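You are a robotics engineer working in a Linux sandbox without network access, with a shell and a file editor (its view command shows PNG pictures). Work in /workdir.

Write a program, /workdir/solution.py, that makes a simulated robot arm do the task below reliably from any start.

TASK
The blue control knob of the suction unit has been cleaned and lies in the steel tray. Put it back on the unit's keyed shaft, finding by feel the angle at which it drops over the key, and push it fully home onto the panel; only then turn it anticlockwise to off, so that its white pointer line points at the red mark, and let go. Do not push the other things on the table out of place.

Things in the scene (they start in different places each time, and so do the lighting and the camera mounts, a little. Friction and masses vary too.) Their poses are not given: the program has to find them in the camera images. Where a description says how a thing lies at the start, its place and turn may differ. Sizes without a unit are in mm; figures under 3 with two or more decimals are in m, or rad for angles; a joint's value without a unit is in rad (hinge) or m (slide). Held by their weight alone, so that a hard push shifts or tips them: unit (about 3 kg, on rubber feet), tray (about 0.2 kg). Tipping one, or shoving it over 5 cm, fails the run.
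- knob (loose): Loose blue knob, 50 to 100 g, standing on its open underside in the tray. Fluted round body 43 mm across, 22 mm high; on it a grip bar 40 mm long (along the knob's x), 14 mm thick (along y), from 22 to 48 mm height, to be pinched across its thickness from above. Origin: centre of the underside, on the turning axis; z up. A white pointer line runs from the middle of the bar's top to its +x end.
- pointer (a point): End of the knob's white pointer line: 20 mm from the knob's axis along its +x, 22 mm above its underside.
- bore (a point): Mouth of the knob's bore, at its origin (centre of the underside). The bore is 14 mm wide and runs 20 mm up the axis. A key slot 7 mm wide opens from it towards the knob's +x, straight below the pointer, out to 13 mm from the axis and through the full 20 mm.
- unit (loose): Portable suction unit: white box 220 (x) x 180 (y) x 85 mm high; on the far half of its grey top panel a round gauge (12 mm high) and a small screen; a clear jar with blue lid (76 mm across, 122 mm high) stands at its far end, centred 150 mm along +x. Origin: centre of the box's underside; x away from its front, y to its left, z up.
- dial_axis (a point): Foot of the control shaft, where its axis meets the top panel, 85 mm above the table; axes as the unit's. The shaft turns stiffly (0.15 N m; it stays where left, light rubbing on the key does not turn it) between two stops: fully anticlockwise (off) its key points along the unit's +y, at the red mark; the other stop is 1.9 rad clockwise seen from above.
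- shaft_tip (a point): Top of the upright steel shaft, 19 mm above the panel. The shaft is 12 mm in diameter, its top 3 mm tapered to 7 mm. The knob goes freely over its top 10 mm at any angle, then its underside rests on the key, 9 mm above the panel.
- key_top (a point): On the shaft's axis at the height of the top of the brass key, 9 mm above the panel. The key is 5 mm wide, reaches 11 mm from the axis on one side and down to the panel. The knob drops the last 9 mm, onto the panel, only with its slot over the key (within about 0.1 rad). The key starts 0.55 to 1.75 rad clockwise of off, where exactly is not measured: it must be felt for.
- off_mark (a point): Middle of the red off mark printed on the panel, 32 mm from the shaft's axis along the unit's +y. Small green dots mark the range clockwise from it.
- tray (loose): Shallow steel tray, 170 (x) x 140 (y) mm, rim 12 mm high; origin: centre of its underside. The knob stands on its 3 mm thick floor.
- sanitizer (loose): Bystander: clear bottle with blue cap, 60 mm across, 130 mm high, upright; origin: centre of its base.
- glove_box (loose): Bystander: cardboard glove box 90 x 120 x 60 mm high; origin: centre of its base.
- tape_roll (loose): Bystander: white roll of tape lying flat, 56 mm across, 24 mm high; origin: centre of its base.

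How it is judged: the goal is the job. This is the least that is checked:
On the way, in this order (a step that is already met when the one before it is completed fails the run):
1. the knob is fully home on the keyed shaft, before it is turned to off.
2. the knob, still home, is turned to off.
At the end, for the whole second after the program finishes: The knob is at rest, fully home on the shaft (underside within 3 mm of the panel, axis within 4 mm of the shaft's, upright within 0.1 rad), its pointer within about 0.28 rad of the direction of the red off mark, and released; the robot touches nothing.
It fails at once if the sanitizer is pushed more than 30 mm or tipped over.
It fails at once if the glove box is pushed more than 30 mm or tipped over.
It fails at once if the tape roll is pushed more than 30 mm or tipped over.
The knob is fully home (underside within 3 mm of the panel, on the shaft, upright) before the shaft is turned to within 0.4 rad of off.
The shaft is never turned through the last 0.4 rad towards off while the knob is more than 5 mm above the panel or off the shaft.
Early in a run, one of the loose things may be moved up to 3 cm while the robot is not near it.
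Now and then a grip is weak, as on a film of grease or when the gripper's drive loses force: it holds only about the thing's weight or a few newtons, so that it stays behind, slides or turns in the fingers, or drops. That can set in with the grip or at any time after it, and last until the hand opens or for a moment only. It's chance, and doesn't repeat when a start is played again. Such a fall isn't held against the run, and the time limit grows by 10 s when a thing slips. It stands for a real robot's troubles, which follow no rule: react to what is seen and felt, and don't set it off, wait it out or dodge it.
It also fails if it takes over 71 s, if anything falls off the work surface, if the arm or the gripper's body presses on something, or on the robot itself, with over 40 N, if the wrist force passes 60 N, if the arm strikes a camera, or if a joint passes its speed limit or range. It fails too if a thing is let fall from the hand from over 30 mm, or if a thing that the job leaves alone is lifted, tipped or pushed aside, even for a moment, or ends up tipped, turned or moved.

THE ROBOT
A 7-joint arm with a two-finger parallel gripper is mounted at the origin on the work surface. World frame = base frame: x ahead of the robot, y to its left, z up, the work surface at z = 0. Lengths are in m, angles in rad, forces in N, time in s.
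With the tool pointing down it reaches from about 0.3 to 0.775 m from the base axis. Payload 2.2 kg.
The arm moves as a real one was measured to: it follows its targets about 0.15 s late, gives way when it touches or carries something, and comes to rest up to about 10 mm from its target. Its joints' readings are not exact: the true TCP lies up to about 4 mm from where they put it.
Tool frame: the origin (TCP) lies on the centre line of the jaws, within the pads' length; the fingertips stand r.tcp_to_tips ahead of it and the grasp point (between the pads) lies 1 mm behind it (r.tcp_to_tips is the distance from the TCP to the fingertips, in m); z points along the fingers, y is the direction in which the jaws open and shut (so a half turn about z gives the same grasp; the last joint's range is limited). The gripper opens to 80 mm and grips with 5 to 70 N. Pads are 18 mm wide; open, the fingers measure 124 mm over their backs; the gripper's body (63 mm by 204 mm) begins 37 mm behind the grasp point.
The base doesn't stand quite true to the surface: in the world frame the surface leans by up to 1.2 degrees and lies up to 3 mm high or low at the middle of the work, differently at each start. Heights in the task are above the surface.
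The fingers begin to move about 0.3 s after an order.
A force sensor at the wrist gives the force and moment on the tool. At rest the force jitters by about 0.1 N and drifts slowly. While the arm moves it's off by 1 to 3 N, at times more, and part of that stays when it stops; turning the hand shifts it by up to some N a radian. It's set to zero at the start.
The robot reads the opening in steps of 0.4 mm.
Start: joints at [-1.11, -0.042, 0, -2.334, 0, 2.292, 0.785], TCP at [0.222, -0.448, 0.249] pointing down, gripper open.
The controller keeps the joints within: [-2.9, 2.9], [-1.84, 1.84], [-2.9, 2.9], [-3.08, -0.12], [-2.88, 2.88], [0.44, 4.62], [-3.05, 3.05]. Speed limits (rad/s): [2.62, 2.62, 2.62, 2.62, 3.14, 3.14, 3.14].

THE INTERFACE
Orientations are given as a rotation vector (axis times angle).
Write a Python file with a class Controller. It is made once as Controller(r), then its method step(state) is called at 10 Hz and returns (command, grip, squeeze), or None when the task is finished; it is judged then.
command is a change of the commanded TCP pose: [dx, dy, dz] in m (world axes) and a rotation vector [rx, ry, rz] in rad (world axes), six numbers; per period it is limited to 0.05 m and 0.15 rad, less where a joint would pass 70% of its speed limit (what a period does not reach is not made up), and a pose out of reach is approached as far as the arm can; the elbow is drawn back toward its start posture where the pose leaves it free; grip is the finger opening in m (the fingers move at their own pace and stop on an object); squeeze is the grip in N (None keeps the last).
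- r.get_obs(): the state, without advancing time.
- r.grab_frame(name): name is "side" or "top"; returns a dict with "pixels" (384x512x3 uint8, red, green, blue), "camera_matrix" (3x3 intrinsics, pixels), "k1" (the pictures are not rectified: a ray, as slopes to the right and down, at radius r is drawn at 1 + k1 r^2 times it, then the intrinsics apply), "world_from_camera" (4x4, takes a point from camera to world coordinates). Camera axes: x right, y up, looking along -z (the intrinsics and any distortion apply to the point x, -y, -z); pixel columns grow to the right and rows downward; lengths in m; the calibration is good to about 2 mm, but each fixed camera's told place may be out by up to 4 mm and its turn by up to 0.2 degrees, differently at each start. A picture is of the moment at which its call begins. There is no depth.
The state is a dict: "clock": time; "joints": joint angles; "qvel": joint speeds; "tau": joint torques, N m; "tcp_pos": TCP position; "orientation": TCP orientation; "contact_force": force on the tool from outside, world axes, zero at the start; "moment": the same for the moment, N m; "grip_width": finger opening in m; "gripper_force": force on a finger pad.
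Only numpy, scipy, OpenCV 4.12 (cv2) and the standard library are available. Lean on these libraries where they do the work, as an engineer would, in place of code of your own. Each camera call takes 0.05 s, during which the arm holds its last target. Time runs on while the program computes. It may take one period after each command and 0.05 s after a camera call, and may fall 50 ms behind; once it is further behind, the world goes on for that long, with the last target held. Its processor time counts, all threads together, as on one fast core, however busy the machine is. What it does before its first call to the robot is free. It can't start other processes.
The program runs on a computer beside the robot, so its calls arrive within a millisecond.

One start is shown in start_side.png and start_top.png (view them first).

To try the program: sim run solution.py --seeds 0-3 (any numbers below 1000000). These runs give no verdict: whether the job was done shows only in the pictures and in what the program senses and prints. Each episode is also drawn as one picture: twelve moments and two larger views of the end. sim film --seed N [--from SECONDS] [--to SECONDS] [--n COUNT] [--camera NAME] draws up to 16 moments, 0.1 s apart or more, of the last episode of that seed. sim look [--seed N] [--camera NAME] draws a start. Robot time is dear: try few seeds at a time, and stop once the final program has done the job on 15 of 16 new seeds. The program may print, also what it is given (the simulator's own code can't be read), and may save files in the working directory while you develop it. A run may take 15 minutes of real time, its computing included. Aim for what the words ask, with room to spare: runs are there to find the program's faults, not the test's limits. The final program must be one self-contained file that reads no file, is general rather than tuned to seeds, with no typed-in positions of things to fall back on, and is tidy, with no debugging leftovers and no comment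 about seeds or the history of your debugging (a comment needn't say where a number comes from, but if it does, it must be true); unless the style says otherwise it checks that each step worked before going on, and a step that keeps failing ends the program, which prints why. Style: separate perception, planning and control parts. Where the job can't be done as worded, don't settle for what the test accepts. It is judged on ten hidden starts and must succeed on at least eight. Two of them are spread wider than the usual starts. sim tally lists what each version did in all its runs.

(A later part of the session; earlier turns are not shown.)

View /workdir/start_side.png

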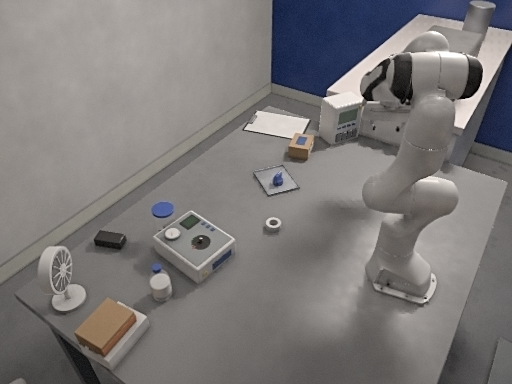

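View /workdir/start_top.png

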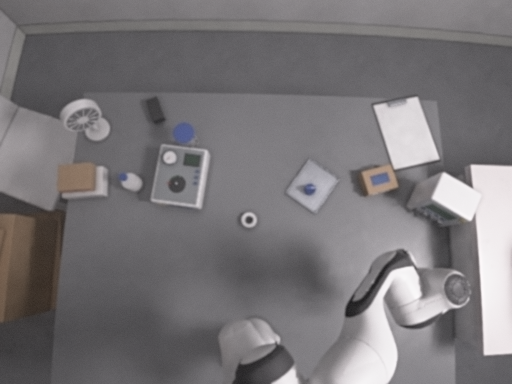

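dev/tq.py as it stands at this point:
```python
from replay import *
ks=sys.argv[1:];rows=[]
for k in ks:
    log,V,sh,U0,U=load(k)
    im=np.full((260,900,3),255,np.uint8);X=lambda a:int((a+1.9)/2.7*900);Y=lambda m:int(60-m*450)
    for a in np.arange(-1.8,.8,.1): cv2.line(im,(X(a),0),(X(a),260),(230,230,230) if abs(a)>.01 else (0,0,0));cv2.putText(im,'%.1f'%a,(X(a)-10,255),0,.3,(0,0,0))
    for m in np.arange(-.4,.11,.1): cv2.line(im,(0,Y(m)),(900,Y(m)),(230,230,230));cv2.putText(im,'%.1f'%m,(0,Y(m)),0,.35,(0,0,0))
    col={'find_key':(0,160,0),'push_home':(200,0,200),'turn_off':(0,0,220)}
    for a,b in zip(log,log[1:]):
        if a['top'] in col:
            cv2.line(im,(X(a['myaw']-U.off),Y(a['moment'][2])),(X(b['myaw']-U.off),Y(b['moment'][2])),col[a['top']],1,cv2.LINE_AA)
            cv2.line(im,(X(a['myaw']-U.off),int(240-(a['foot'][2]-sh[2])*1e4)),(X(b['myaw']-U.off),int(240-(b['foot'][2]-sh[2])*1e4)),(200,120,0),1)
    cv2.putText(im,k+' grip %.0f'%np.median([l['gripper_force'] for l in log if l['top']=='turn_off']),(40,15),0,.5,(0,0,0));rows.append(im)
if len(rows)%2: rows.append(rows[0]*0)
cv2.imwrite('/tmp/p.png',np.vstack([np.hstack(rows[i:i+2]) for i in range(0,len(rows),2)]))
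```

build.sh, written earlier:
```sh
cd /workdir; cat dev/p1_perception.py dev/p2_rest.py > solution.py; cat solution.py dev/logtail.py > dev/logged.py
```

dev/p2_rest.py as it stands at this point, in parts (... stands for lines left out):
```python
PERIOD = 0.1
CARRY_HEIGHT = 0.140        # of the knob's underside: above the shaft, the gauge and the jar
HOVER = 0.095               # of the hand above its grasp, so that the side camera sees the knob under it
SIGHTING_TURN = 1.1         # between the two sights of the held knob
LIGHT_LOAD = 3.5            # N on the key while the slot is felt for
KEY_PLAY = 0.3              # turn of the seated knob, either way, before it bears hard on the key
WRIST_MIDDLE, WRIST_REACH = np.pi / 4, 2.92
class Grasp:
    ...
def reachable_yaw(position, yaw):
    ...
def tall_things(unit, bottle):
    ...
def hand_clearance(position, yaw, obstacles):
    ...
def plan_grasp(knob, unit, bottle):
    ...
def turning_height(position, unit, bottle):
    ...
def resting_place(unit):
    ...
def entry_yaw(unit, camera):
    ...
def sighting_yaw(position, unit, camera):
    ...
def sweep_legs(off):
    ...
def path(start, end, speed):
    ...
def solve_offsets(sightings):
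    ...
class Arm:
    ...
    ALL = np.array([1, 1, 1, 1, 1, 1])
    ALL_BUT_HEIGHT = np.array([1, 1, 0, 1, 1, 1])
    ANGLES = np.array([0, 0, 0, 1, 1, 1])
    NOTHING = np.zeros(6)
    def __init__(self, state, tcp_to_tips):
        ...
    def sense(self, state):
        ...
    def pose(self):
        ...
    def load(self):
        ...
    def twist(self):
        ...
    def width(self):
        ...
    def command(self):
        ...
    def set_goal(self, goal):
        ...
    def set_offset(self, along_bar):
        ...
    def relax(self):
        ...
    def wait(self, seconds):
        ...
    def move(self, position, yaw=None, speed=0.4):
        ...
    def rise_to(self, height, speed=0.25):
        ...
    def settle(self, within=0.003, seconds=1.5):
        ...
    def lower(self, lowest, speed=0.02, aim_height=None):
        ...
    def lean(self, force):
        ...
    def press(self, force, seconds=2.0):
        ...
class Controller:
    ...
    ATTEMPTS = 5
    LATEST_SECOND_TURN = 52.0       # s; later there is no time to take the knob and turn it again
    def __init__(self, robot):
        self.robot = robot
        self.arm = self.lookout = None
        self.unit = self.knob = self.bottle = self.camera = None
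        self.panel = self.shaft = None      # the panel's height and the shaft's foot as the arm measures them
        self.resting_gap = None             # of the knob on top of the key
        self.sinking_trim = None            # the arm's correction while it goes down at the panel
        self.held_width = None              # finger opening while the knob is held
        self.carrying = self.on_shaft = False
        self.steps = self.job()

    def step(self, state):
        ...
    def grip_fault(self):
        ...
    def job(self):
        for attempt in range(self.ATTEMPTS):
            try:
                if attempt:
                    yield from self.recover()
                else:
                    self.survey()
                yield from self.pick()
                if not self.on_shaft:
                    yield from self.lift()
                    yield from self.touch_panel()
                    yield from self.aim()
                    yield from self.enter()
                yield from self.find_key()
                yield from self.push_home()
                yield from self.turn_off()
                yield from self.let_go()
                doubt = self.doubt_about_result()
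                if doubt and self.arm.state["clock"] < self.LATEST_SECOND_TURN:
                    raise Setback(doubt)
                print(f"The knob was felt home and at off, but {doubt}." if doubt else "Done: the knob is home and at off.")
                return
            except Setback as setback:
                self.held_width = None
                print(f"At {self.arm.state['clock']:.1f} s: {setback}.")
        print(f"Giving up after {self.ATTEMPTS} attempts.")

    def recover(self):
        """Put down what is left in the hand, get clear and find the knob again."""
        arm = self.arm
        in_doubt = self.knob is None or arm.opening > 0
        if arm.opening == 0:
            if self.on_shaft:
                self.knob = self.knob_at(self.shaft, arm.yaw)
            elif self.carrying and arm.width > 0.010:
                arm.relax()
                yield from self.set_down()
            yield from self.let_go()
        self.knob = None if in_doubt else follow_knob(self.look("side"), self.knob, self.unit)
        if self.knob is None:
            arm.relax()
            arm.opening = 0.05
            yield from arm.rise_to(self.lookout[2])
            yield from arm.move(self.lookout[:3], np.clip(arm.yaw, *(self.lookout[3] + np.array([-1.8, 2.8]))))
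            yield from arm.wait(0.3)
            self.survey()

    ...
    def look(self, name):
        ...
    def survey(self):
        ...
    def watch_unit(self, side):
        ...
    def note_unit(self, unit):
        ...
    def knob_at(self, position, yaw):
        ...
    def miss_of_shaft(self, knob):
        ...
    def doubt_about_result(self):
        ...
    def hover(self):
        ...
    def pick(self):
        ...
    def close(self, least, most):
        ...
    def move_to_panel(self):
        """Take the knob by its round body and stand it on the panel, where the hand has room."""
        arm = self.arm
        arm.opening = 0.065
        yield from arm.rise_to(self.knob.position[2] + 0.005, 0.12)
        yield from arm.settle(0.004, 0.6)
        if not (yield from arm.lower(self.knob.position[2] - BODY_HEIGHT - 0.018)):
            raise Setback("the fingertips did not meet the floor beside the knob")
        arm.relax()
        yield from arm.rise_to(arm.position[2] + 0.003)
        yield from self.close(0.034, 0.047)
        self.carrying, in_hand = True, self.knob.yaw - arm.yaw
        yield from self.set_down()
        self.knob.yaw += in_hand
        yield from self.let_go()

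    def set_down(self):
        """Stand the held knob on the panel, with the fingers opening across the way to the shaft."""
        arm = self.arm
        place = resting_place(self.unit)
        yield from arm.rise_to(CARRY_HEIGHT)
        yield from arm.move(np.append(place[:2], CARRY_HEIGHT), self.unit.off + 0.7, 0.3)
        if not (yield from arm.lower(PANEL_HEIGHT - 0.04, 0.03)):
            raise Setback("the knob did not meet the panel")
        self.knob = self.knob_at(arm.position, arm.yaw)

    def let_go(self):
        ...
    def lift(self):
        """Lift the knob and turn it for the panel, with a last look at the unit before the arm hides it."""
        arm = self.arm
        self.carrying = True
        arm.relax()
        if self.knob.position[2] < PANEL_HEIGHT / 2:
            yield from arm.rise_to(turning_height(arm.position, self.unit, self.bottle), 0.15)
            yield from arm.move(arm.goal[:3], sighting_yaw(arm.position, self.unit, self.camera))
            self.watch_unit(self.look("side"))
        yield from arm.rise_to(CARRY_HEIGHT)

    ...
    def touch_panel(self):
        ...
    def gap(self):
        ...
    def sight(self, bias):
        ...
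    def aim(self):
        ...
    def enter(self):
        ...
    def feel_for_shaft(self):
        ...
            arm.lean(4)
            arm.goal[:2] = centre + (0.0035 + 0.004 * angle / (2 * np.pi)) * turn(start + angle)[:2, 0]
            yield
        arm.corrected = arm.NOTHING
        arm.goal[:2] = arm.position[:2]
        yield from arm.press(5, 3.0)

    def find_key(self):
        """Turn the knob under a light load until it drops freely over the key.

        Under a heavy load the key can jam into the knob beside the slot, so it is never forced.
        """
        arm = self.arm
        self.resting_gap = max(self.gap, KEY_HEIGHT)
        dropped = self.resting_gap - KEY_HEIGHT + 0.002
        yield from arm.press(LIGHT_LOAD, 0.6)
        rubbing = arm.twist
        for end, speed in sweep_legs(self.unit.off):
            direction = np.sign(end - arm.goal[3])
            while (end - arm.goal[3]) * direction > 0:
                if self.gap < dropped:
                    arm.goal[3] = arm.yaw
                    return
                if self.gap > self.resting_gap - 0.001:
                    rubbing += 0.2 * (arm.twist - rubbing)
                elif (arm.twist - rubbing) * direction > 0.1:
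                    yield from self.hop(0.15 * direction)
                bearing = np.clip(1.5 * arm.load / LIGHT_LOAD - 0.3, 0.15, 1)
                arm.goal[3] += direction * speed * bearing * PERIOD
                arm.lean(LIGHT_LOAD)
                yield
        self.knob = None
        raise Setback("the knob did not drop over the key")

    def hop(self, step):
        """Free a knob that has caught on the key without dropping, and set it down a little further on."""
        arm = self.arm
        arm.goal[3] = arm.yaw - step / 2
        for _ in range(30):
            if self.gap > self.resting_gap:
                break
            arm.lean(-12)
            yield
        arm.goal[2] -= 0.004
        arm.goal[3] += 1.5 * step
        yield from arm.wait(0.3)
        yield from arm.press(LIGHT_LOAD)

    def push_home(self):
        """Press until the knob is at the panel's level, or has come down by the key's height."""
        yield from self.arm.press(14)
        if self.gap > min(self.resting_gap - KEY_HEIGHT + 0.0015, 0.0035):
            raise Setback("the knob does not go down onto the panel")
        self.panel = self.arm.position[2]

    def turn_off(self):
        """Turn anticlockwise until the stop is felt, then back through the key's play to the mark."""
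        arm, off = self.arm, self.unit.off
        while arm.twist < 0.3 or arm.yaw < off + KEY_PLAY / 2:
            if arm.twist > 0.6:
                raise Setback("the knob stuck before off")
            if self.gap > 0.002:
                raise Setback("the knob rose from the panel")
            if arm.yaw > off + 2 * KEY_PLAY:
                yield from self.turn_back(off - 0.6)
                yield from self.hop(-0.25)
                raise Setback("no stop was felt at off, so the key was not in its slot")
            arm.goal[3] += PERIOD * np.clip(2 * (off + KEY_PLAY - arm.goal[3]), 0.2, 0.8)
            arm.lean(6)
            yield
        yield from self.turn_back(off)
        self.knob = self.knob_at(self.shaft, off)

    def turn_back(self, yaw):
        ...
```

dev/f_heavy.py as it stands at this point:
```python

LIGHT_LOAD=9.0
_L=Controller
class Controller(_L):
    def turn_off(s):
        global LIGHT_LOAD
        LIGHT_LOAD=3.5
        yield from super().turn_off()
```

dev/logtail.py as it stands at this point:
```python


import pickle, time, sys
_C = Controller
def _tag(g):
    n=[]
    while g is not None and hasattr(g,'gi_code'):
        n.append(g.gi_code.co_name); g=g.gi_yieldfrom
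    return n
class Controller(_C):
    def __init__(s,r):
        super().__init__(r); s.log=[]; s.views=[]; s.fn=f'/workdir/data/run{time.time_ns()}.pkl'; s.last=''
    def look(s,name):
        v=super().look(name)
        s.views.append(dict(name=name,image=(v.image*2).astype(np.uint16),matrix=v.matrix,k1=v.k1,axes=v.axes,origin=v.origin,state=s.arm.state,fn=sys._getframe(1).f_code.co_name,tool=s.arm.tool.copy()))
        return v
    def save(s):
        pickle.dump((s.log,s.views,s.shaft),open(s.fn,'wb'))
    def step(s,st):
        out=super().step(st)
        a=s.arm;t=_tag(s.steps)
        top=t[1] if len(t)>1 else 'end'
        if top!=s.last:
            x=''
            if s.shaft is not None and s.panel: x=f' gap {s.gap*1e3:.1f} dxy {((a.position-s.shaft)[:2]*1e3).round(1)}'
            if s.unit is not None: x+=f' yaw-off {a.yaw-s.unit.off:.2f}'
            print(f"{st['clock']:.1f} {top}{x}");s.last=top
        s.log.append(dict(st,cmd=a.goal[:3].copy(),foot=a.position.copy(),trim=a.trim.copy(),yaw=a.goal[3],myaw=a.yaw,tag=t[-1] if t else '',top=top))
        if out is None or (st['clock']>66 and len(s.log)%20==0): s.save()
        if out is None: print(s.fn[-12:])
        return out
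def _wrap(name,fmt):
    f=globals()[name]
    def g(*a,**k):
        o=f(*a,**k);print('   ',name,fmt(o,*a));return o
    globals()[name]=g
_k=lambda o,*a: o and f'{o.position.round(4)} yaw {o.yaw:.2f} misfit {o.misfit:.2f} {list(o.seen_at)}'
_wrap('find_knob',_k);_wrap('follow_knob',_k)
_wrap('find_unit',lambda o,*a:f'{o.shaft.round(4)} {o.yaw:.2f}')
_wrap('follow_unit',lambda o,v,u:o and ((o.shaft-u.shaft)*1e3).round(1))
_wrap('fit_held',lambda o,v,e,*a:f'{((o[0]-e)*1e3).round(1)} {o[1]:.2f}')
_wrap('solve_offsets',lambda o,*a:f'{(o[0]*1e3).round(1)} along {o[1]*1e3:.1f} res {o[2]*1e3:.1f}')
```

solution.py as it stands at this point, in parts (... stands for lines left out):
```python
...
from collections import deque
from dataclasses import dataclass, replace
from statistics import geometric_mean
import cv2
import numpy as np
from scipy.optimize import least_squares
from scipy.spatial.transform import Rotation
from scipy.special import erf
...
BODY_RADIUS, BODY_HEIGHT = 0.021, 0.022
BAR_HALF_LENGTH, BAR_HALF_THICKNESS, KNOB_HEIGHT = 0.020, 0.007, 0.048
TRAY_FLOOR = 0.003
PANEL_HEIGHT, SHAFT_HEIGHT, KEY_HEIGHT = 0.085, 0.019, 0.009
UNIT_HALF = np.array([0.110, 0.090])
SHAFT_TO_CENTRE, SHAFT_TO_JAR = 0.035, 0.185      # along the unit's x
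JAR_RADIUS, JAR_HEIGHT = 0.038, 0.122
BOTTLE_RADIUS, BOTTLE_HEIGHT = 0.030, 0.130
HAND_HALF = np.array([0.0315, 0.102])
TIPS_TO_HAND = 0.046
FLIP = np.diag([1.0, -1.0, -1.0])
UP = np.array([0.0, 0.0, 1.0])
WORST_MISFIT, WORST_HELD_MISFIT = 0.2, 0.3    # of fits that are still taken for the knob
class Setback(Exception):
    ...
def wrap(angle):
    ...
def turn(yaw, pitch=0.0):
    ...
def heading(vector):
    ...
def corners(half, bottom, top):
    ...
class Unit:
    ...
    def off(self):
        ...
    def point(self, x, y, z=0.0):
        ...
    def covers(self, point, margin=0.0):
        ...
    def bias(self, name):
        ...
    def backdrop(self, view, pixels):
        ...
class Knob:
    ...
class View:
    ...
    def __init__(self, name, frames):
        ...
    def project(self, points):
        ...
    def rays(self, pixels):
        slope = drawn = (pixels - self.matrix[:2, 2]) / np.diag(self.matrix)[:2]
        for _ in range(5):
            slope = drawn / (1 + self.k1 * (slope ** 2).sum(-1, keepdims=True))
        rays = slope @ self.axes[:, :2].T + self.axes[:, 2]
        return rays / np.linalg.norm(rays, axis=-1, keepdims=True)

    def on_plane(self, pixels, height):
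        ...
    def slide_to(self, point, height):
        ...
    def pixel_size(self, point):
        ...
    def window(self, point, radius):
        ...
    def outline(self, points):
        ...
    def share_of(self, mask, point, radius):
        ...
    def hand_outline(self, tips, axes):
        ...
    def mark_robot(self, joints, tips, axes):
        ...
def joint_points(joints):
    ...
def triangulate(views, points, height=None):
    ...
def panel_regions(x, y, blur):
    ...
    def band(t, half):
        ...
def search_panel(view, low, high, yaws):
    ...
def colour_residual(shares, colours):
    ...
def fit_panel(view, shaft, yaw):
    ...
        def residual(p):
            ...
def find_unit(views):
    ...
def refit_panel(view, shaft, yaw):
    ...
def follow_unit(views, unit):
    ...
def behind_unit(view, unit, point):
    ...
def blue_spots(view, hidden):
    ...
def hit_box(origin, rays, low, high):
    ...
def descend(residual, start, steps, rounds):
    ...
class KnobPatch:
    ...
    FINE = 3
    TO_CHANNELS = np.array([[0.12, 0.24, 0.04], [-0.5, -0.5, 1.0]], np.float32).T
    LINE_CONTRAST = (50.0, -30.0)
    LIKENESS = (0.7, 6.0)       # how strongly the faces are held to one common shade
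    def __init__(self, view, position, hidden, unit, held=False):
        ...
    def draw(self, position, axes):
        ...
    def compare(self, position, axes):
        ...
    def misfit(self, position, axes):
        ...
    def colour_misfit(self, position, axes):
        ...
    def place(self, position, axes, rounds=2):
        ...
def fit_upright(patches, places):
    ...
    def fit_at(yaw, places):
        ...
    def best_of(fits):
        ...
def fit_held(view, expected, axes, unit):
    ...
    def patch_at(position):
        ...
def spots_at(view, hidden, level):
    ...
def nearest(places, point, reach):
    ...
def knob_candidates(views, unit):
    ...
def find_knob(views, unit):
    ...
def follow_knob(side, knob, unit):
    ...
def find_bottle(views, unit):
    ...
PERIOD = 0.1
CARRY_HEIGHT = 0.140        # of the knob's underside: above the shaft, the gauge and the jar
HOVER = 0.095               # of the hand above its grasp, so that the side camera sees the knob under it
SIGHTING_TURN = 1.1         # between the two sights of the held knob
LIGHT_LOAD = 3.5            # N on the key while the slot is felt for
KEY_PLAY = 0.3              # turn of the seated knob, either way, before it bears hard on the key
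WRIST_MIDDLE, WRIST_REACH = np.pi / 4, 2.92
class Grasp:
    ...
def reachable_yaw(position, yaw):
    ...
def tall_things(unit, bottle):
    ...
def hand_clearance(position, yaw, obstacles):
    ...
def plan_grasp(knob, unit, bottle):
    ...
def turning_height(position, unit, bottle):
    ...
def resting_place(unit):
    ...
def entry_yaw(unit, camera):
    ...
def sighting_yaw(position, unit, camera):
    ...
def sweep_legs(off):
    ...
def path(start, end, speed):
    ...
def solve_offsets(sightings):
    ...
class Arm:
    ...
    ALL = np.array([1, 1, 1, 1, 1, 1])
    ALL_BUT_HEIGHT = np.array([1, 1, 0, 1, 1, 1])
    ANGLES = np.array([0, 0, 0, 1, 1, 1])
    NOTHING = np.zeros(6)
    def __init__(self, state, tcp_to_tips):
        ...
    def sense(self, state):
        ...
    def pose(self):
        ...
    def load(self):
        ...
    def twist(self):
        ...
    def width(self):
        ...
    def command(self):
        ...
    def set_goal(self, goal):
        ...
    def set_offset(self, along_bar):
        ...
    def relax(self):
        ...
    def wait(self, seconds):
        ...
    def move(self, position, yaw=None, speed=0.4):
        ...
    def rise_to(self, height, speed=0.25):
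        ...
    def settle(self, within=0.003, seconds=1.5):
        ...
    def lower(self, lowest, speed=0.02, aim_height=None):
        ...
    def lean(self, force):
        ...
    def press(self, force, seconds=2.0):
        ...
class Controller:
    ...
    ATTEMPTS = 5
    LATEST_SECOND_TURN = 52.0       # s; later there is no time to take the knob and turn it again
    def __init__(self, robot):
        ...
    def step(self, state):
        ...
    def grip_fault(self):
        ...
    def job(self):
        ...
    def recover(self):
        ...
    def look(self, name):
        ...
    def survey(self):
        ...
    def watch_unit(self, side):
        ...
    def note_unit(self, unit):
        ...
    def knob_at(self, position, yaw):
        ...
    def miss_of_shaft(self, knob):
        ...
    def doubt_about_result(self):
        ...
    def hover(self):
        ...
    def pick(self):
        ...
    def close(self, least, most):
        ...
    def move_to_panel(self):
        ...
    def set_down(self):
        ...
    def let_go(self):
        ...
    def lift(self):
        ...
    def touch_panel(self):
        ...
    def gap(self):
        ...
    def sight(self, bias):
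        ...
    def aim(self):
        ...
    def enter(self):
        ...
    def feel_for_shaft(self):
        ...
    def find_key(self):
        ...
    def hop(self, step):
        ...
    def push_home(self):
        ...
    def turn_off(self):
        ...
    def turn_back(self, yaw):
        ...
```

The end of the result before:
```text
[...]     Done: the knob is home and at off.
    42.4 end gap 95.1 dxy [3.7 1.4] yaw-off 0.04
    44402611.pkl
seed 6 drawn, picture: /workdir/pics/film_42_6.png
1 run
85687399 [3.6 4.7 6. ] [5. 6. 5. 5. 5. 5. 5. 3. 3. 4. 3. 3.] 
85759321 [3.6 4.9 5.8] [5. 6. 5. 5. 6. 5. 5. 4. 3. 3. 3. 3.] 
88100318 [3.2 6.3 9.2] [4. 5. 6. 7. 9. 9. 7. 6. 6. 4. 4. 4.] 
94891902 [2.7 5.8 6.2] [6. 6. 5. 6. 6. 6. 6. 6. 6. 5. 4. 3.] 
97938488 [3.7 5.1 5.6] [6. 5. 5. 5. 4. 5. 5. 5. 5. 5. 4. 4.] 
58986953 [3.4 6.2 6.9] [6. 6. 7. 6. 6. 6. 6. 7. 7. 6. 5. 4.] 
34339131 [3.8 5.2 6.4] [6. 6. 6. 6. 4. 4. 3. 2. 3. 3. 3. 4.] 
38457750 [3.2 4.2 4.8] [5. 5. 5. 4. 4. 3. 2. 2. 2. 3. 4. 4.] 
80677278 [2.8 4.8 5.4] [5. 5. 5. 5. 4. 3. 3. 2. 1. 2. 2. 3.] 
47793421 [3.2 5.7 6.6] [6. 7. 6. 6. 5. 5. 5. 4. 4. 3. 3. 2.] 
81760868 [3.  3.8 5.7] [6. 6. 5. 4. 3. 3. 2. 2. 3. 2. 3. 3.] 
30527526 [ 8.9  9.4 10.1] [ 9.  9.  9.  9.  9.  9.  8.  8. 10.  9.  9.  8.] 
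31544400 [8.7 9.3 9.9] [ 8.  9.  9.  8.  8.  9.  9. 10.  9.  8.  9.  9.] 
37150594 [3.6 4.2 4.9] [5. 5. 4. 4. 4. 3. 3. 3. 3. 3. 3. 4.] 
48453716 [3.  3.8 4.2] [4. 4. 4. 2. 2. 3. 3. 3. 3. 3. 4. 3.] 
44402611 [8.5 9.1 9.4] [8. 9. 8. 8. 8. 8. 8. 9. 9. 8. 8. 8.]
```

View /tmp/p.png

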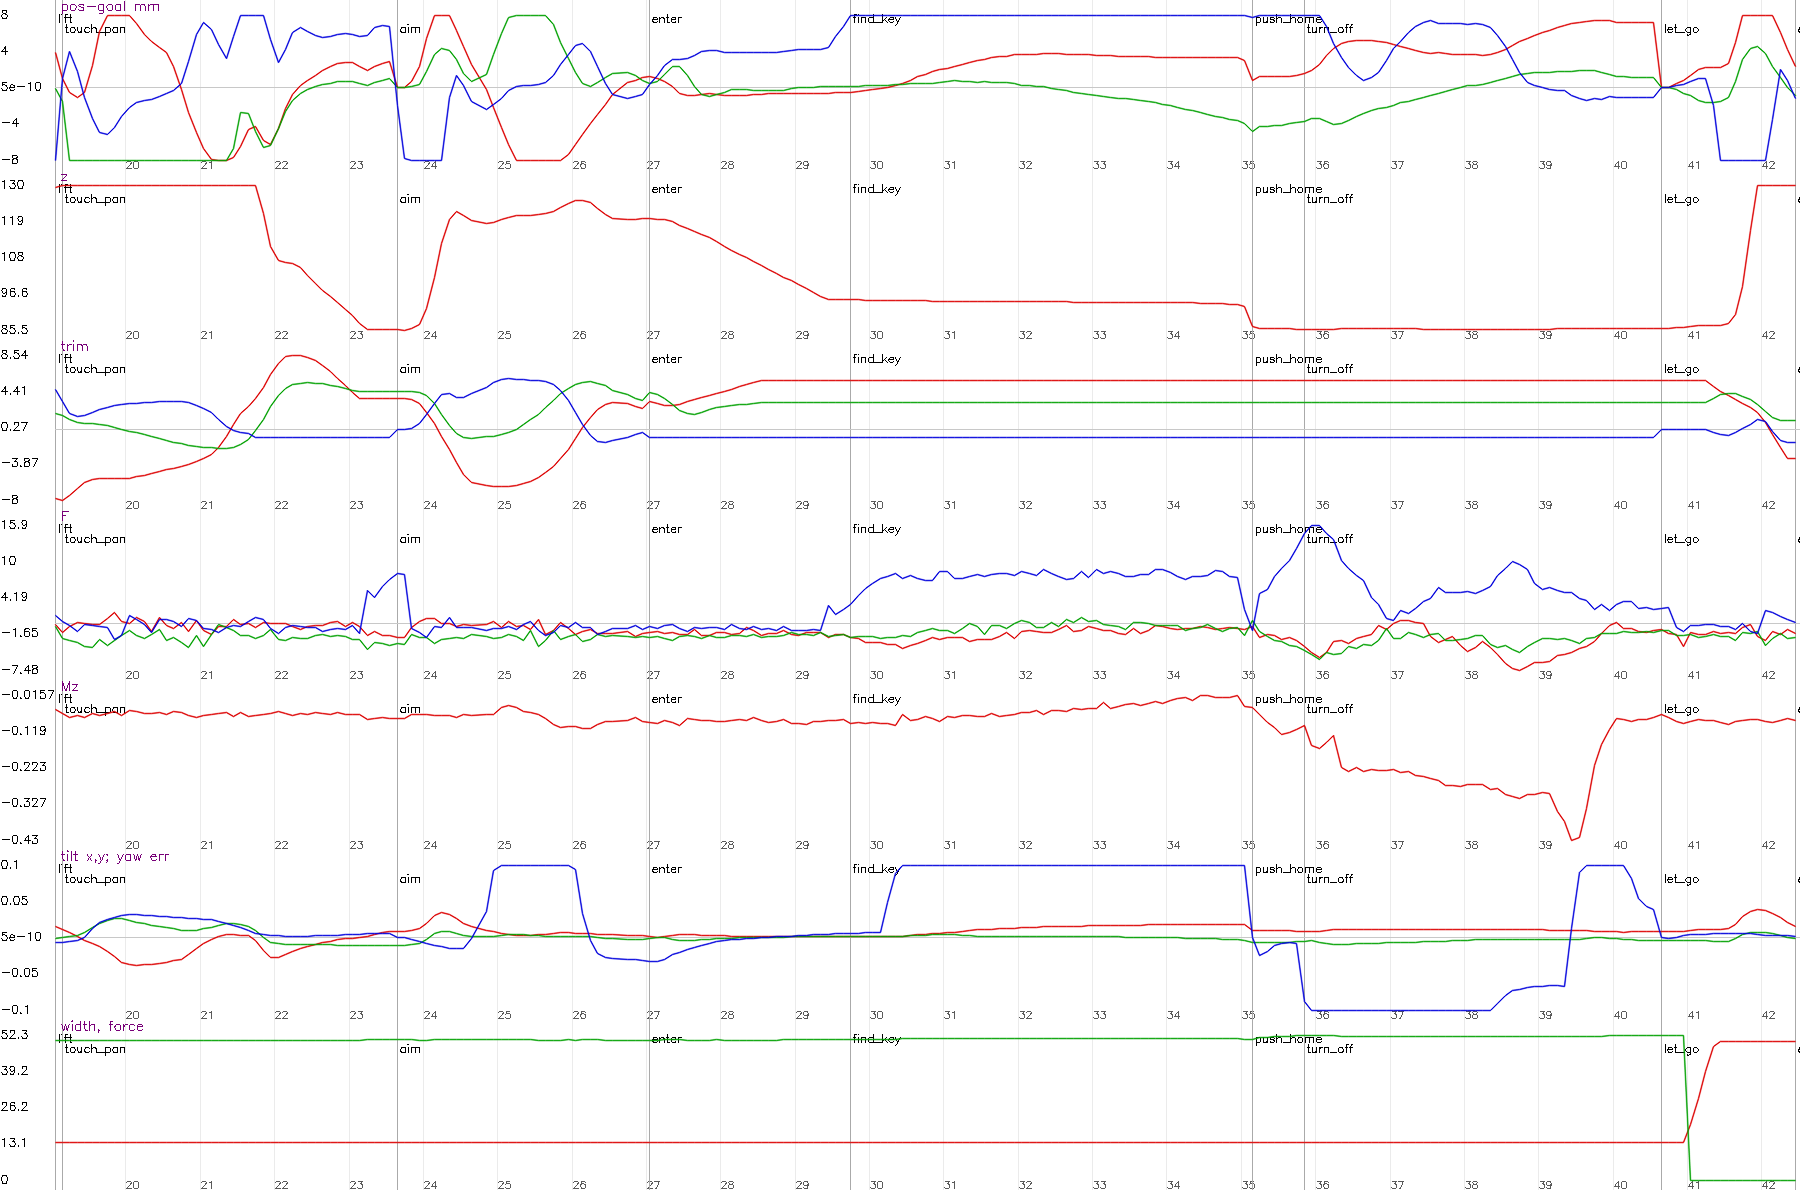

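```bash
cd /workdir; python3 - <<'E'
s=open('dev/p2_rest.py').read()
s=s.replace('''                yield from self.set_down()
            yield from self.let_go()
''','''                yield from self.set_down()
            elif self.carrying and not in_doubt:
                self.knob = replace(self.knob, yaw=arm.yaw + self.in_hand)
            yield from self.let_go()
''')
s=s.replace('''        self.carrying, in_hand = True, self.knob.yaw - arm.yaw
        yield from self.set_down()
        self.knob.yaw += in_hand
''','''        self.carrying, self.in_hand = True, self.knob.yaw - arm.yaw
        yield from self.set_down()
''')
s=s.replace("        self.knob = self.knob_at(arm.position, arm.yaw)\n\n    def let_go","        self.knob = self.knob_at(arm.position, arm.yaw + self.in_hand)\n\n    def let_go")
s=s.replace("        self.carrying = True\n","        self.carrying, self.in_hand = True, 0.0\n")
s=s.replace("        self.carrying = self.on_shaft = False\n","        self.in_hand = 0.0                  # yaw of the held knob from the hand's\n        self.carrying = self.on_shaft = False\n")
s=s.replace("        yield from arm.press(LIGHT_LOAD, 0.6)\n","        for _ in range(5):\n            arm.lean(LIGHT_LOAD / 2)\n            yield\n")
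open('dev/p2_rest.py','w').write(s)
E
sh dev/build.sh; sed -i 's/LIGHT_LOAD=9.0/LIGHT_LOAD=14.0/' dev/f_heavy.py
cat dev/logged.py dev/f_heavy.py > dev/x_heavy.py; sim run dev/x_heavy.py --seeds 5-6 | tee /tmp/o.txt | grep -v -e fit_held -e survey -e follow_unit; python3 dev/plot.py $(grep -o '[0-9]*\.pkl' /tmp/o.txt | cut -d. -f1|tail -1) 19 60
```

View /tmp/p.png

```text
seed 5: stopped at 81.00 s: out of time (81.0 s, 1.63 s of it while the program computed)
  peaks (forces smoothed over 0.04 s; joint_speed as a share of its limit): {'wrist_N': 17.55, 'joint_speed': 0.4}
  printed:
        find_unit [ 0.6074 -0.2409  0.085 ] -0.13
        find_knob [0.6083 0.1642 0.003 ] yaw 2.50 misfit 0.03 ['top', 'side']
    0.0 pick yaw-off -2.55
        follow_knob [0.6083 0.1642 0.003 ] yaw 2.50 misfit 0.04 ['side']
    8.0 lift yaw-off 1.06
    9.9 touch_panel yaw-off 1.10
    14.5 aim yaw-off 1.10
        solve_offsets [-7.9 15.7  0. ] along -1.0 res 0.3
    17.9 enter gap 34.3 dxy [0.3 0.5] yaw-off -0.03
    20.8 find_key gap 9.3 dxy [0. 0.] yaw-off 0.00
    24.4 push_home gap 1.3 dxy [-3.3 -0.6] yaw-off -1.04
    24.8 turn_off gap 0.0 dxy [-3.3 -0.5] yaw-off -1.07
    At 37.0 s: no stop was felt at off, so the key was not in its slot.
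    37.0 recover gap 6.3 dxy [0.7 1.1] yaw-off -0.83
        follow_knob [ 0.5867 -0.2364  0.085 ] yaw 0.61 misfit 0.02 ['side']
    38.8 pick gap 101.6 dxy [1.9 2.5] yaw-off -0.83
    43.6 find_key gap -0.5 dxy [0.3 0.5] yaw-off -0.82
    44.1 push_home gap -0.3 dxy [0.4 0.5] yaw-off -0.82
    45.1 turn_off gap 0.0 dxy [0.2 0.6] yaw-off -0.82
    At 54.7 s: no stop was felt at off, so the key was not in its slot.
    54.7 recover gap 8.8 dxy [-4.   0.8] yaw-off -0.81
        follow_knob [ 0.5837 -0.2415  0.085 ] yaw 0.62 misfit 0.07 ['side']
    56.5 pick gap 103.6 dxy [-3.2  1.6] yaw-off -0.81
    60.8 find_key gap 9.1 dxy [1.2 0.9] yaw-off -0.81
    At 70.3 s: the knob did not drop over the key.
    70.3 recover gap 9.1 dxy [-0.5  1.7] yaw-off -0.68
        find_knob [ 0.5812 -0.2346  0.085 ] yaw 0.93 misfit 0.12 ['top', 'side']
    74.6 pick gap 141.9 dxy [-361.7 -207.4] yaw-off -0.69
seed 6: stopped at 71.00 s: out of time (71.0 s, 1.14 s of it while the program computed)
  peaks (forces smoothed over 0.04 s; joint_speed as a share of its limit): {'wrist_N': 15.54, 'joint_speed': 0.38}
  printed:
        find_unit [0.5516 0.2785 0.085 ] -0.07
        find_knob [ 0.6157 -0.1817  0.003 ] yaw -2.82 misfit 0.03 ['top', 'side']
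    0.0 pick yaw-off -2.61
        follow_knob [ 0.6156 -0.1814  0.003 ] yaw -2.82 misfit 0.03 ['side']
    8.8 lift yaw-off 1.91
    11.2 touch_panel yaw-off 1.26
    15.7 aim yaw-off 1.28
        solve_offsets [-1.2  1.   0. ] along -0.0 res 0.0
    19.1 enter gap 34.1 dxy [1.2 0.5] yaw-off 0.15
    21.8 find_key gap 9.3 dxy [0. 0.] yaw-off 0.18
    25.8 push_home gap 1.1 dxy [1.4 0.3] yaw-off -1.04
    26.2 turn_off gap 0.0 dxy [1.4 0.3] yaw-off -1.05
    At 35.9 s: no stop was felt at off, so the key was not in its slot.
    35.9 recover gap 8.8 dxy [-2.7  0.2] yaw-off -0.79
        follow_knob [0.5745 0.2698 0.085 ] yaw 0.72 misfit 0.08 ['side']
    37.7 pick gap 103.0 dxy [-1.5 -0.2] yaw-off -0.78
    41.8 find_key gap 8.4 dxy [0.9 1.9] yaw-off -0.79
    At 54.9 s: the knob did not drop over the key.
    54.9 recover gap 6.9 dxy [1.9 1.1] yaw-off -0.66
        find_knob [0.5746 0.2768 0.085 ] yaw 0.58 misfit 0.04 ['top', 'side']
    60.0 pick gap 132.2 dxy [-356.5 -718.8] yaw-off -0.68
    67.4 find_key gap -0.0 dxy [-0.4 -0.3] yaw-off -0.92
    67.9 push_home gap 0.2 dxy [-0.3 -0.2] yaw-off -0.92
    68.7 turn_off gap 0.0 dxy [-0.6 -0.3] yaw-off -0.92
seed 5 drawn, picture: /workdir/pics/film_44_5.png
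seed 6 drawn, picture: /workdir/pics/film_44_6.png
2 run
Traceback (most recent call last):
  File "/workdir/dev/plot.py", line 29, in <module>
    run(sorted(glob.glob('/workdir/data/run*'+sys.argv[1]+'*'))[-1],*map(float,sys.argv[2:]))
    ~~~^^^^^^^^^^^^^^^^^^^^^^^^^^^^^^^^^^^^^^^^^^^^^^^^^^^^^^^^^^^^^^^^^^^^^^^^^^^^^^^^^^^^^^
  File "/workdir/dev/plot.py", line 25, in run
    g=lambda k:np.array([l[k] for l in log]);t=g('clock');R=Rotation.from_rotvec(g('orientation')).as_matrix()
                                                            ~~~~~~~~~~~~~~~~~~~~^^^^^^^^^^^^^^^^^^
  File "scipy/spatial/transform/_rotation.pyx", line 1280, in scipy.spatial.transform._rotation.Rotation.from_rotvec
ValueError: Expected `rot_vec` to have shape (3,) or (N, 3), got (0,)
```

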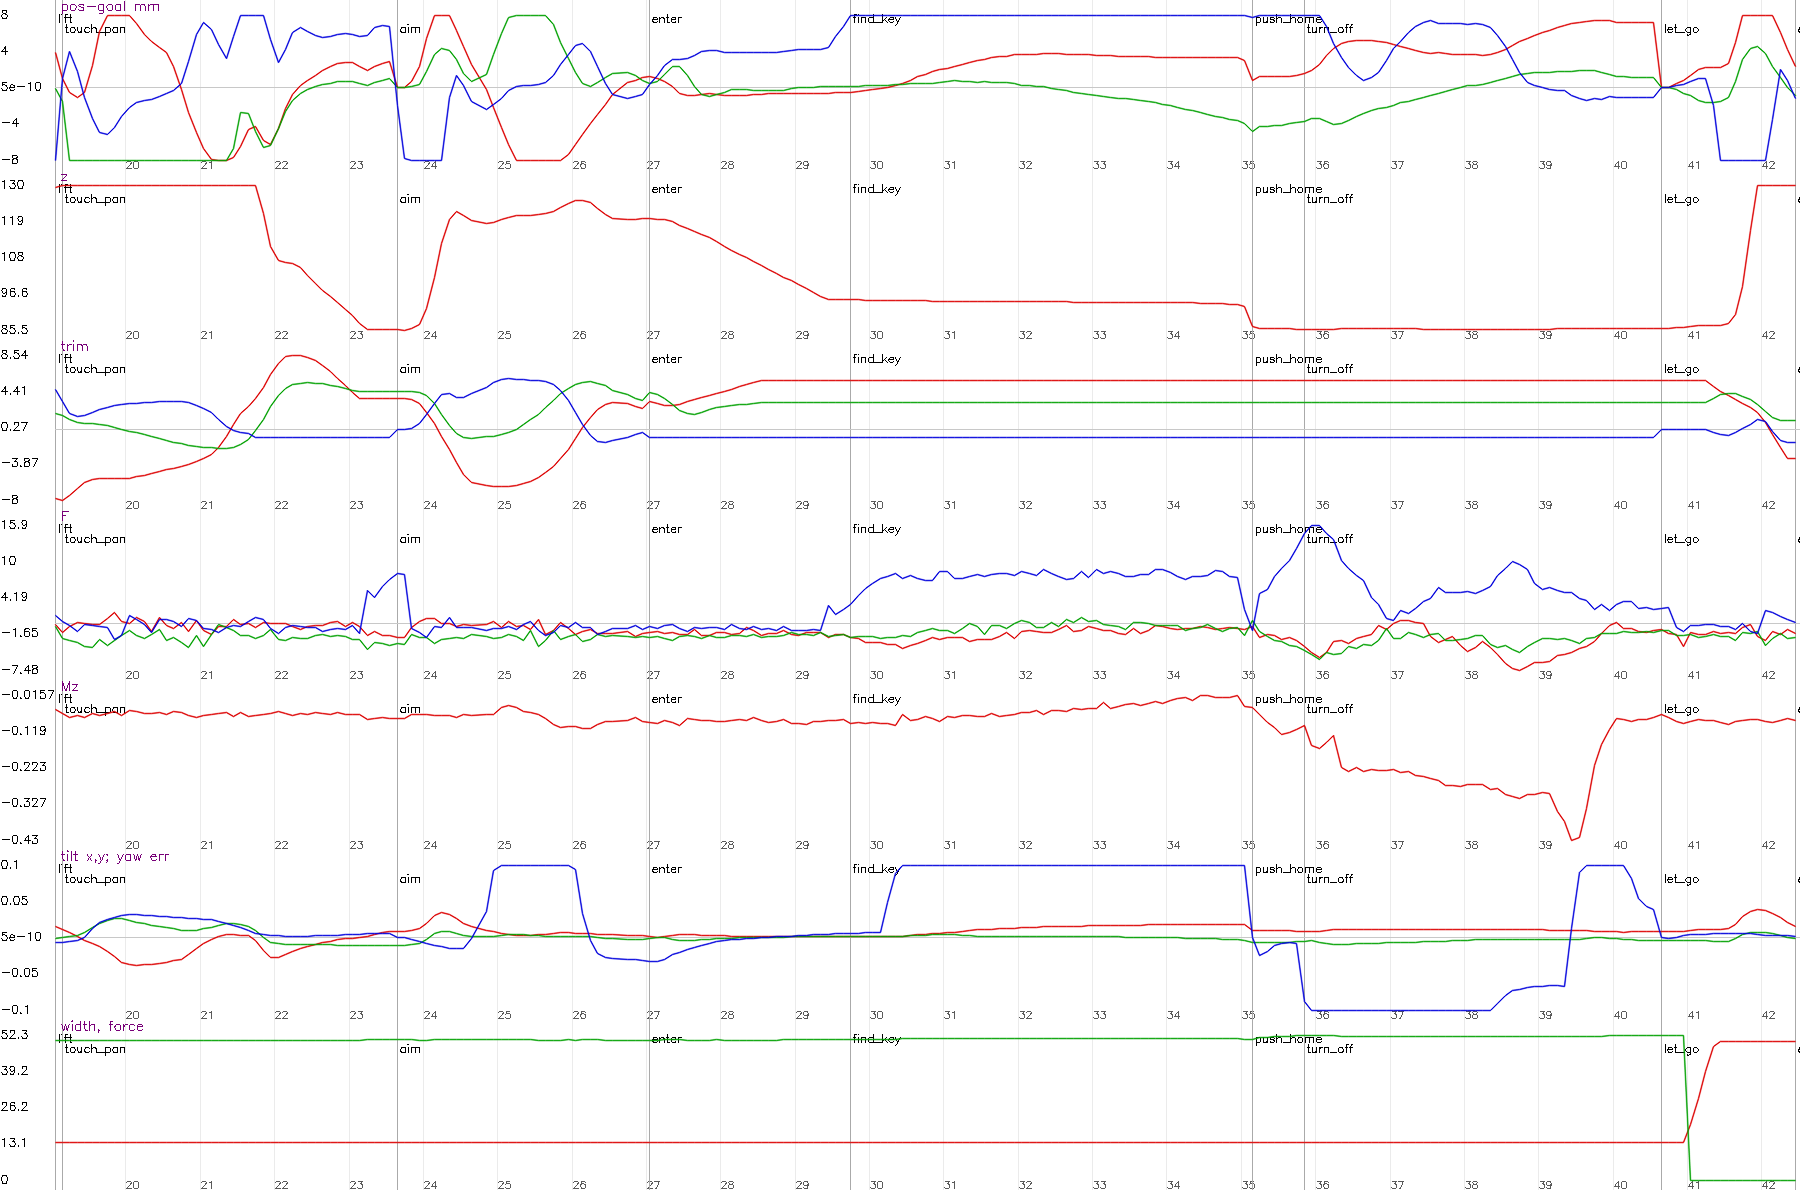

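```bash
cd /workdir; K=$(ls data/run* | tail -2 | sed 's/.*\(........\).pkl/\1/'); echo $K; python3 dev/tq.py $K; for k in $K; do python3 - $k <<'E'
import sys,glob,pickle
log=pickle.load(open(glob.glob('data/run*'+sys.argv[1]+'*')[0],'rb'))[0];print(sys.argv[1],log[-1]['clock'])
E
done; cp /tmp/p.png /tmp/m.png; python3 dev/plot.py $(for k in $K; do python3 -c "
import glob,pickle
l=pickle.load(open(glob.glob('data/run*$k*')[0],'rb'))[0]
if l[-1]['clock']<72: print('$k')"; done) 24 56
```

View /tmp/m.png

View /tmp/p.png

```text
04966200 03479312
04966200 80.7333
03479312 70.1417
```

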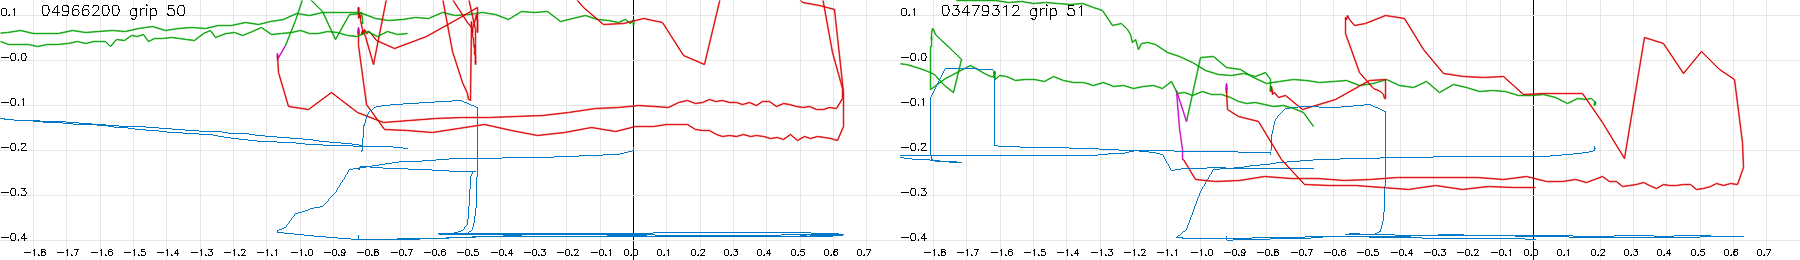

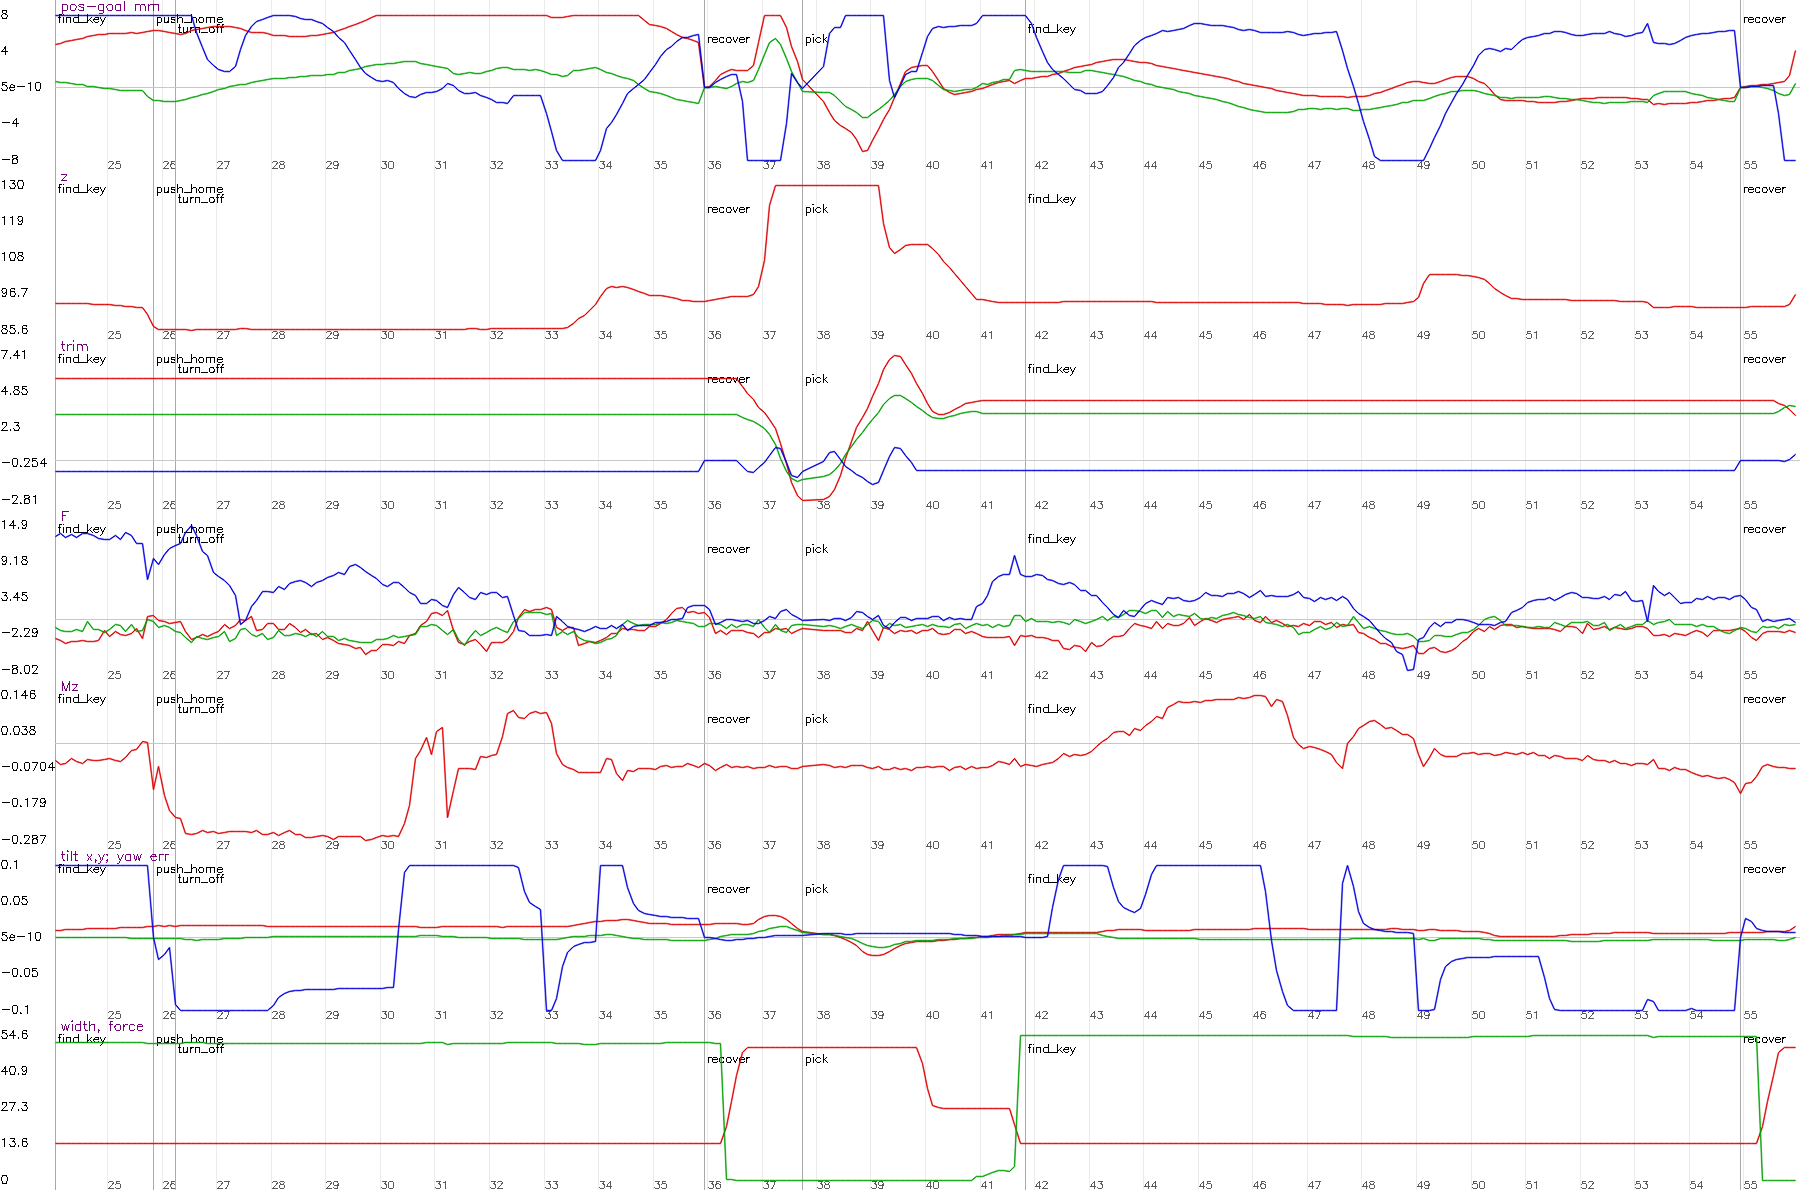

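```bash
cd /workdir; python3 - <<'E'
s=open('dev/p2_rest.py').read()
s=s.replace('''                if self.gap > self.resting_gap - 0.001:
                    rubbing += 0.2 * (arm.twist - rubbing)
                elif (arm.twist - rubbing) * direction > 0.1:
                    yield from self.hop(0.15 * direction)
''','''                rubbing += 0.03 * (arm.twist - rubbing)
                if (arm.twist - rubbing) * direction > 0.1:
                    yield from self.hop(arm.yaw + 0.15 * direction)
''')
i=s.index("    def hop(self");j=s.index("    def push_home")
s=s[:i]+'''    def hop(self, yaw):
        """Lift the knob off the key, still on the shaft, and set it down at another yaw."""
        arm = self.arm
        arm.goal[3] = arm.yaw + 0.08 * np.clip(-arm.twist / 0.15, -1, 1)
        for _ in range(30):
            if self.gap > self.resting_gap - 0.001 and arm.load < 0.5:
                break
            arm.lean(-12)
            yield
        else:
            raise Setback("the knob is stuck on the key")
        arm.relax()
        yield from arm.move(np.append(arm.position[:2], self.panel + self.resting_gap + 0.003), yaw)
        arm.trim = self.sinking_trim.copy()
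        yield from arm.lower(self.panel + 0.002, 0.012, np.inf)

'''+s[j:]
s=s.replace('''            if arm.yaw > off + 2 * KEY_PLAY:
                yield from self.turn_back(off - 0.6)
                yield from self.hop(-0.25)
                raise Setback("no stop was felt at off, so the key was not in its slot")
''','''            if arm.yaw > off + 2 * KEY_PLAY:
                return False
''')
s=s.replace('''        self.knob = self.knob_at(self.shaft, off)
''','''        self.knob = self.knob_at(self.shaft, off)
        return True
''')
s=s.replace('''        """Turn anticlockwise until the stop is felt, then back through the key's play to the mark."""''','''        """Turn anticlockwise to the stop, then back through the key's play to the mark; False if no stop is felt."""''')
s=s.replace('''                yield from self.find_key()
                yield from self.push_home()
                yield from self.turn_off()
''','''                yield from self.seat_and_turn()
''')
s=s.replace('''    def find_key(self):''','''    def seat_and_turn(self):
        for _ in range(2):
            yield from self.find_key()
            yield from self.push_home()
            if (yield from self.turn_off()):
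                return
            print("No stop was felt at off, so the key is not in its slot.")
            yield from self.turn_back(self.unit.off - 1.1)
            yield from self.hop(self.unit.off - 0.4)
        raise Setback("the knob does not seat truly on the key")

    def find_key(self):''')
open('dev/p2_rest.py','w').write(s)
s=open('dev/logtail.py').read()
s=s.replace("top=t[1] if len(t)>1 else 'end'","t=[x for x in t if x!='seat_and_turn'];top=t[1] if len(t)>1 else 'end'")
open('dev/logtail.py','w').write(s)
E
sh dev/build.sh; sed -i 's/        yield from super().turn_off()/        return (yield from super().turn_off())/' dev/f_heavy.py
cat dev/logged.py dev/f_heavy.py > dev/x_heavy.py; sim run dev/x_heavy.py --seeds 5-6 | tee /tmp/o.txt | grep -v -e fit_held -e survey -e follow_unit;  K=$(ls data/run* | tail -2 | sed 's/.*\(........\).pkl/\1/'); python3 dev/tq.py $K
```

View /tmp/p.png

```text
seed 5: ran (34.62 s, 1.12 s of it while the program computed)
  peaks (forces smoothed over 0.04 s; joint_speed as a share of its limit): {'wrist_N': 19.39, 'joint_speed': 0.4}
  printed:
        find_unit [ 0.6074 -0.2409  0.085 ] -0.13
        find_knob [0.6083 0.1642 0.003 ] yaw 2.50 misfit 0.03 ['top', 'side']
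    0.0 pick yaw-off -2.55
        follow_knob [0.6083 0.1642 0.003 ] yaw 2.50 misfit 0.04 ['side']
    8.3 lift yaw-off 1.06
    10.2 touch_panel yaw-off 1.10
    14.8 aim yaw-off 1.10
        solve_offsets [-6.7 14.1  0. ] along -0.7 res 0.5
    18.2 enter gap 34.3 dxy [0.4 0.5] yaw-off -0.03
    21.1 find_key gap 9.1 dxy [0. 0.] yaw-off 0.00
    26.0 push_home gap 0.2 dxy [-0.9  0.3] yaw-off -1.62
    26.3 turn_off gap 0.0 dxy [-0.9  0.4] yaw-off -1.64
    31.1 let_go gap 0.1 dxy [ 2. -2.] yaw-off 0.01
        follow_knob [ 0.5846 -0.2352  0.085 ] yaw 1.44 misfit 0.02 ['side']
    Done: the knob is home and at off.
    32.9 end gap 95.1 dxy [ 2.3 -0.7] yaw-off 0.00
    09508676.pkl
seed 6: ran (65.88 s, 1.28 s of it while the program computed)
  peaks (forces smoothed over 0.04 s; joint_speed as a share of its limit): {'wrist_N': 14.73, 'joint_speed': 0.38}
  printed:
        find_unit [0.5516 0.2785 0.085 ] -0.07
        find_knob [ 0.6157 -0.1817  0.003 ] yaw -2.82 misfit 0.03 ['top', 'side']
    0.0 pick yaw-off -2.61
        follow_knob [ 0.6156 -0.1814  0.003 ] yaw -2.82 misfit 0.03 ['side']
    9.1 lift yaw-off 1.91
    11.5 touch_panel yaw-off 1.26
    15.9 aim yaw-off 1.28
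        solve_offsets [-0.6  1.1  0. ] along 0.1 res 0.7
    19.3 enter gap 34.2 dxy [1.  0.6] yaw-off 0.14
    22.1 find_key gap 9.2 dxy [0. 0.] yaw-off 0.18
    26.1 push_home gap 1.5 dxy [ 0.4 -0.3] yaw-off -1.04
    26.6 turn_off gap 0.0 dxy [ 0.4 -0.2] yaw-off -1.05
    No stop was felt at off, so the key is not in its slot.
    30.7 turn_back gap -0.4 dxy [1.4 1.4] yaw-off 0.61
    34.2 hop gap -0.1 dxy [ 0.8 -0. ] yaw-off -1.06
    At 37.2 s: the knob is stuck on the key.
    37.2 recover gap 0.7 dxy [1.1 0.1] yaw-off -0.97
        follow_knob [0.5787 0.275  0.085 ] yaw 0.53 misfit 0.02 ['side']
    39.0 pick gap 95.5 dxy [ 1.7 -0.5] yaw-off -0.97
    43.4 find_key gap -2.2 dxy [ 0.7 -0.5] yaw-off -0.97
    43.9 push_home gap -2.1 dxy [ 0.7 -0.5] yaw-off -0.97
    44.8 turn_off gap 0.0 dxy [ 0.6 -0.5] yaw-off -0.97
    No stop was felt at off, so the key is not in its slot.
    48.9 turn_back gap 0.2 dxy [1.3 1.1] yaw-off 0.61
    52.4 hop gap 0.5 dxy [-0.5  0.4] yaw-off -1.09
    55.4 find_key gap 8.3 dxy [ 0.6 -0.2] yaw-off -0.41
    57.8 push_home gap 1.5 dxy [-0.8 -0.9] yaw-off -0.81
    58.7 turn_off gap 0.0 dxy [-0.5 -0.5] yaw-off -0.81
    62.4 let_go gap 0.4 dxy [1.6 0.4] yaw-off 0.04
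        follow_knob [0.5781 0.2768 0.085 ] yaw 1.50 misfit 0.03 ['side']
    Done: the knob is home and at off.
    64.2 end gap 95.0 dxy [3.3 0. ] yaw-off 0.04
    97298265.pkl
seed 5 drawn, picture: /workdir/pics/film_46_5.png
seed 6 drawn, picture: /workdir/pics/film_46_6.png
2 run
```

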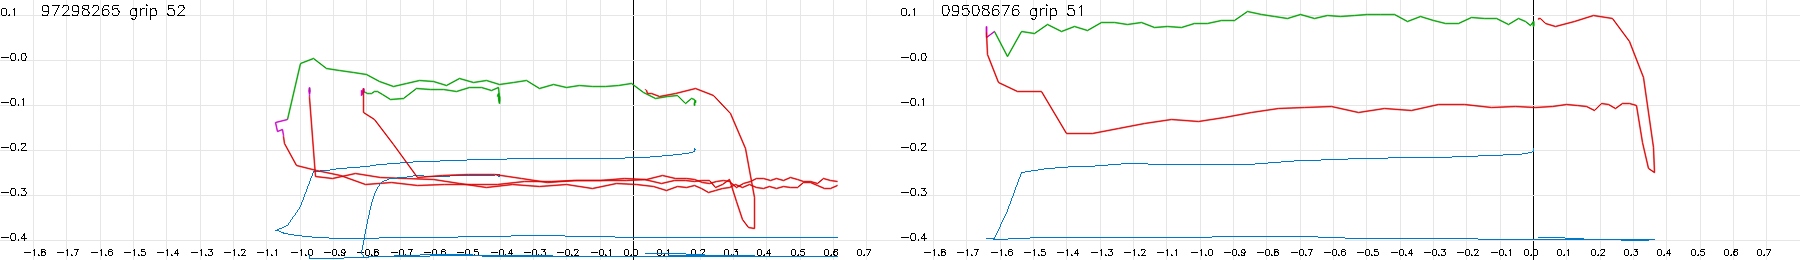

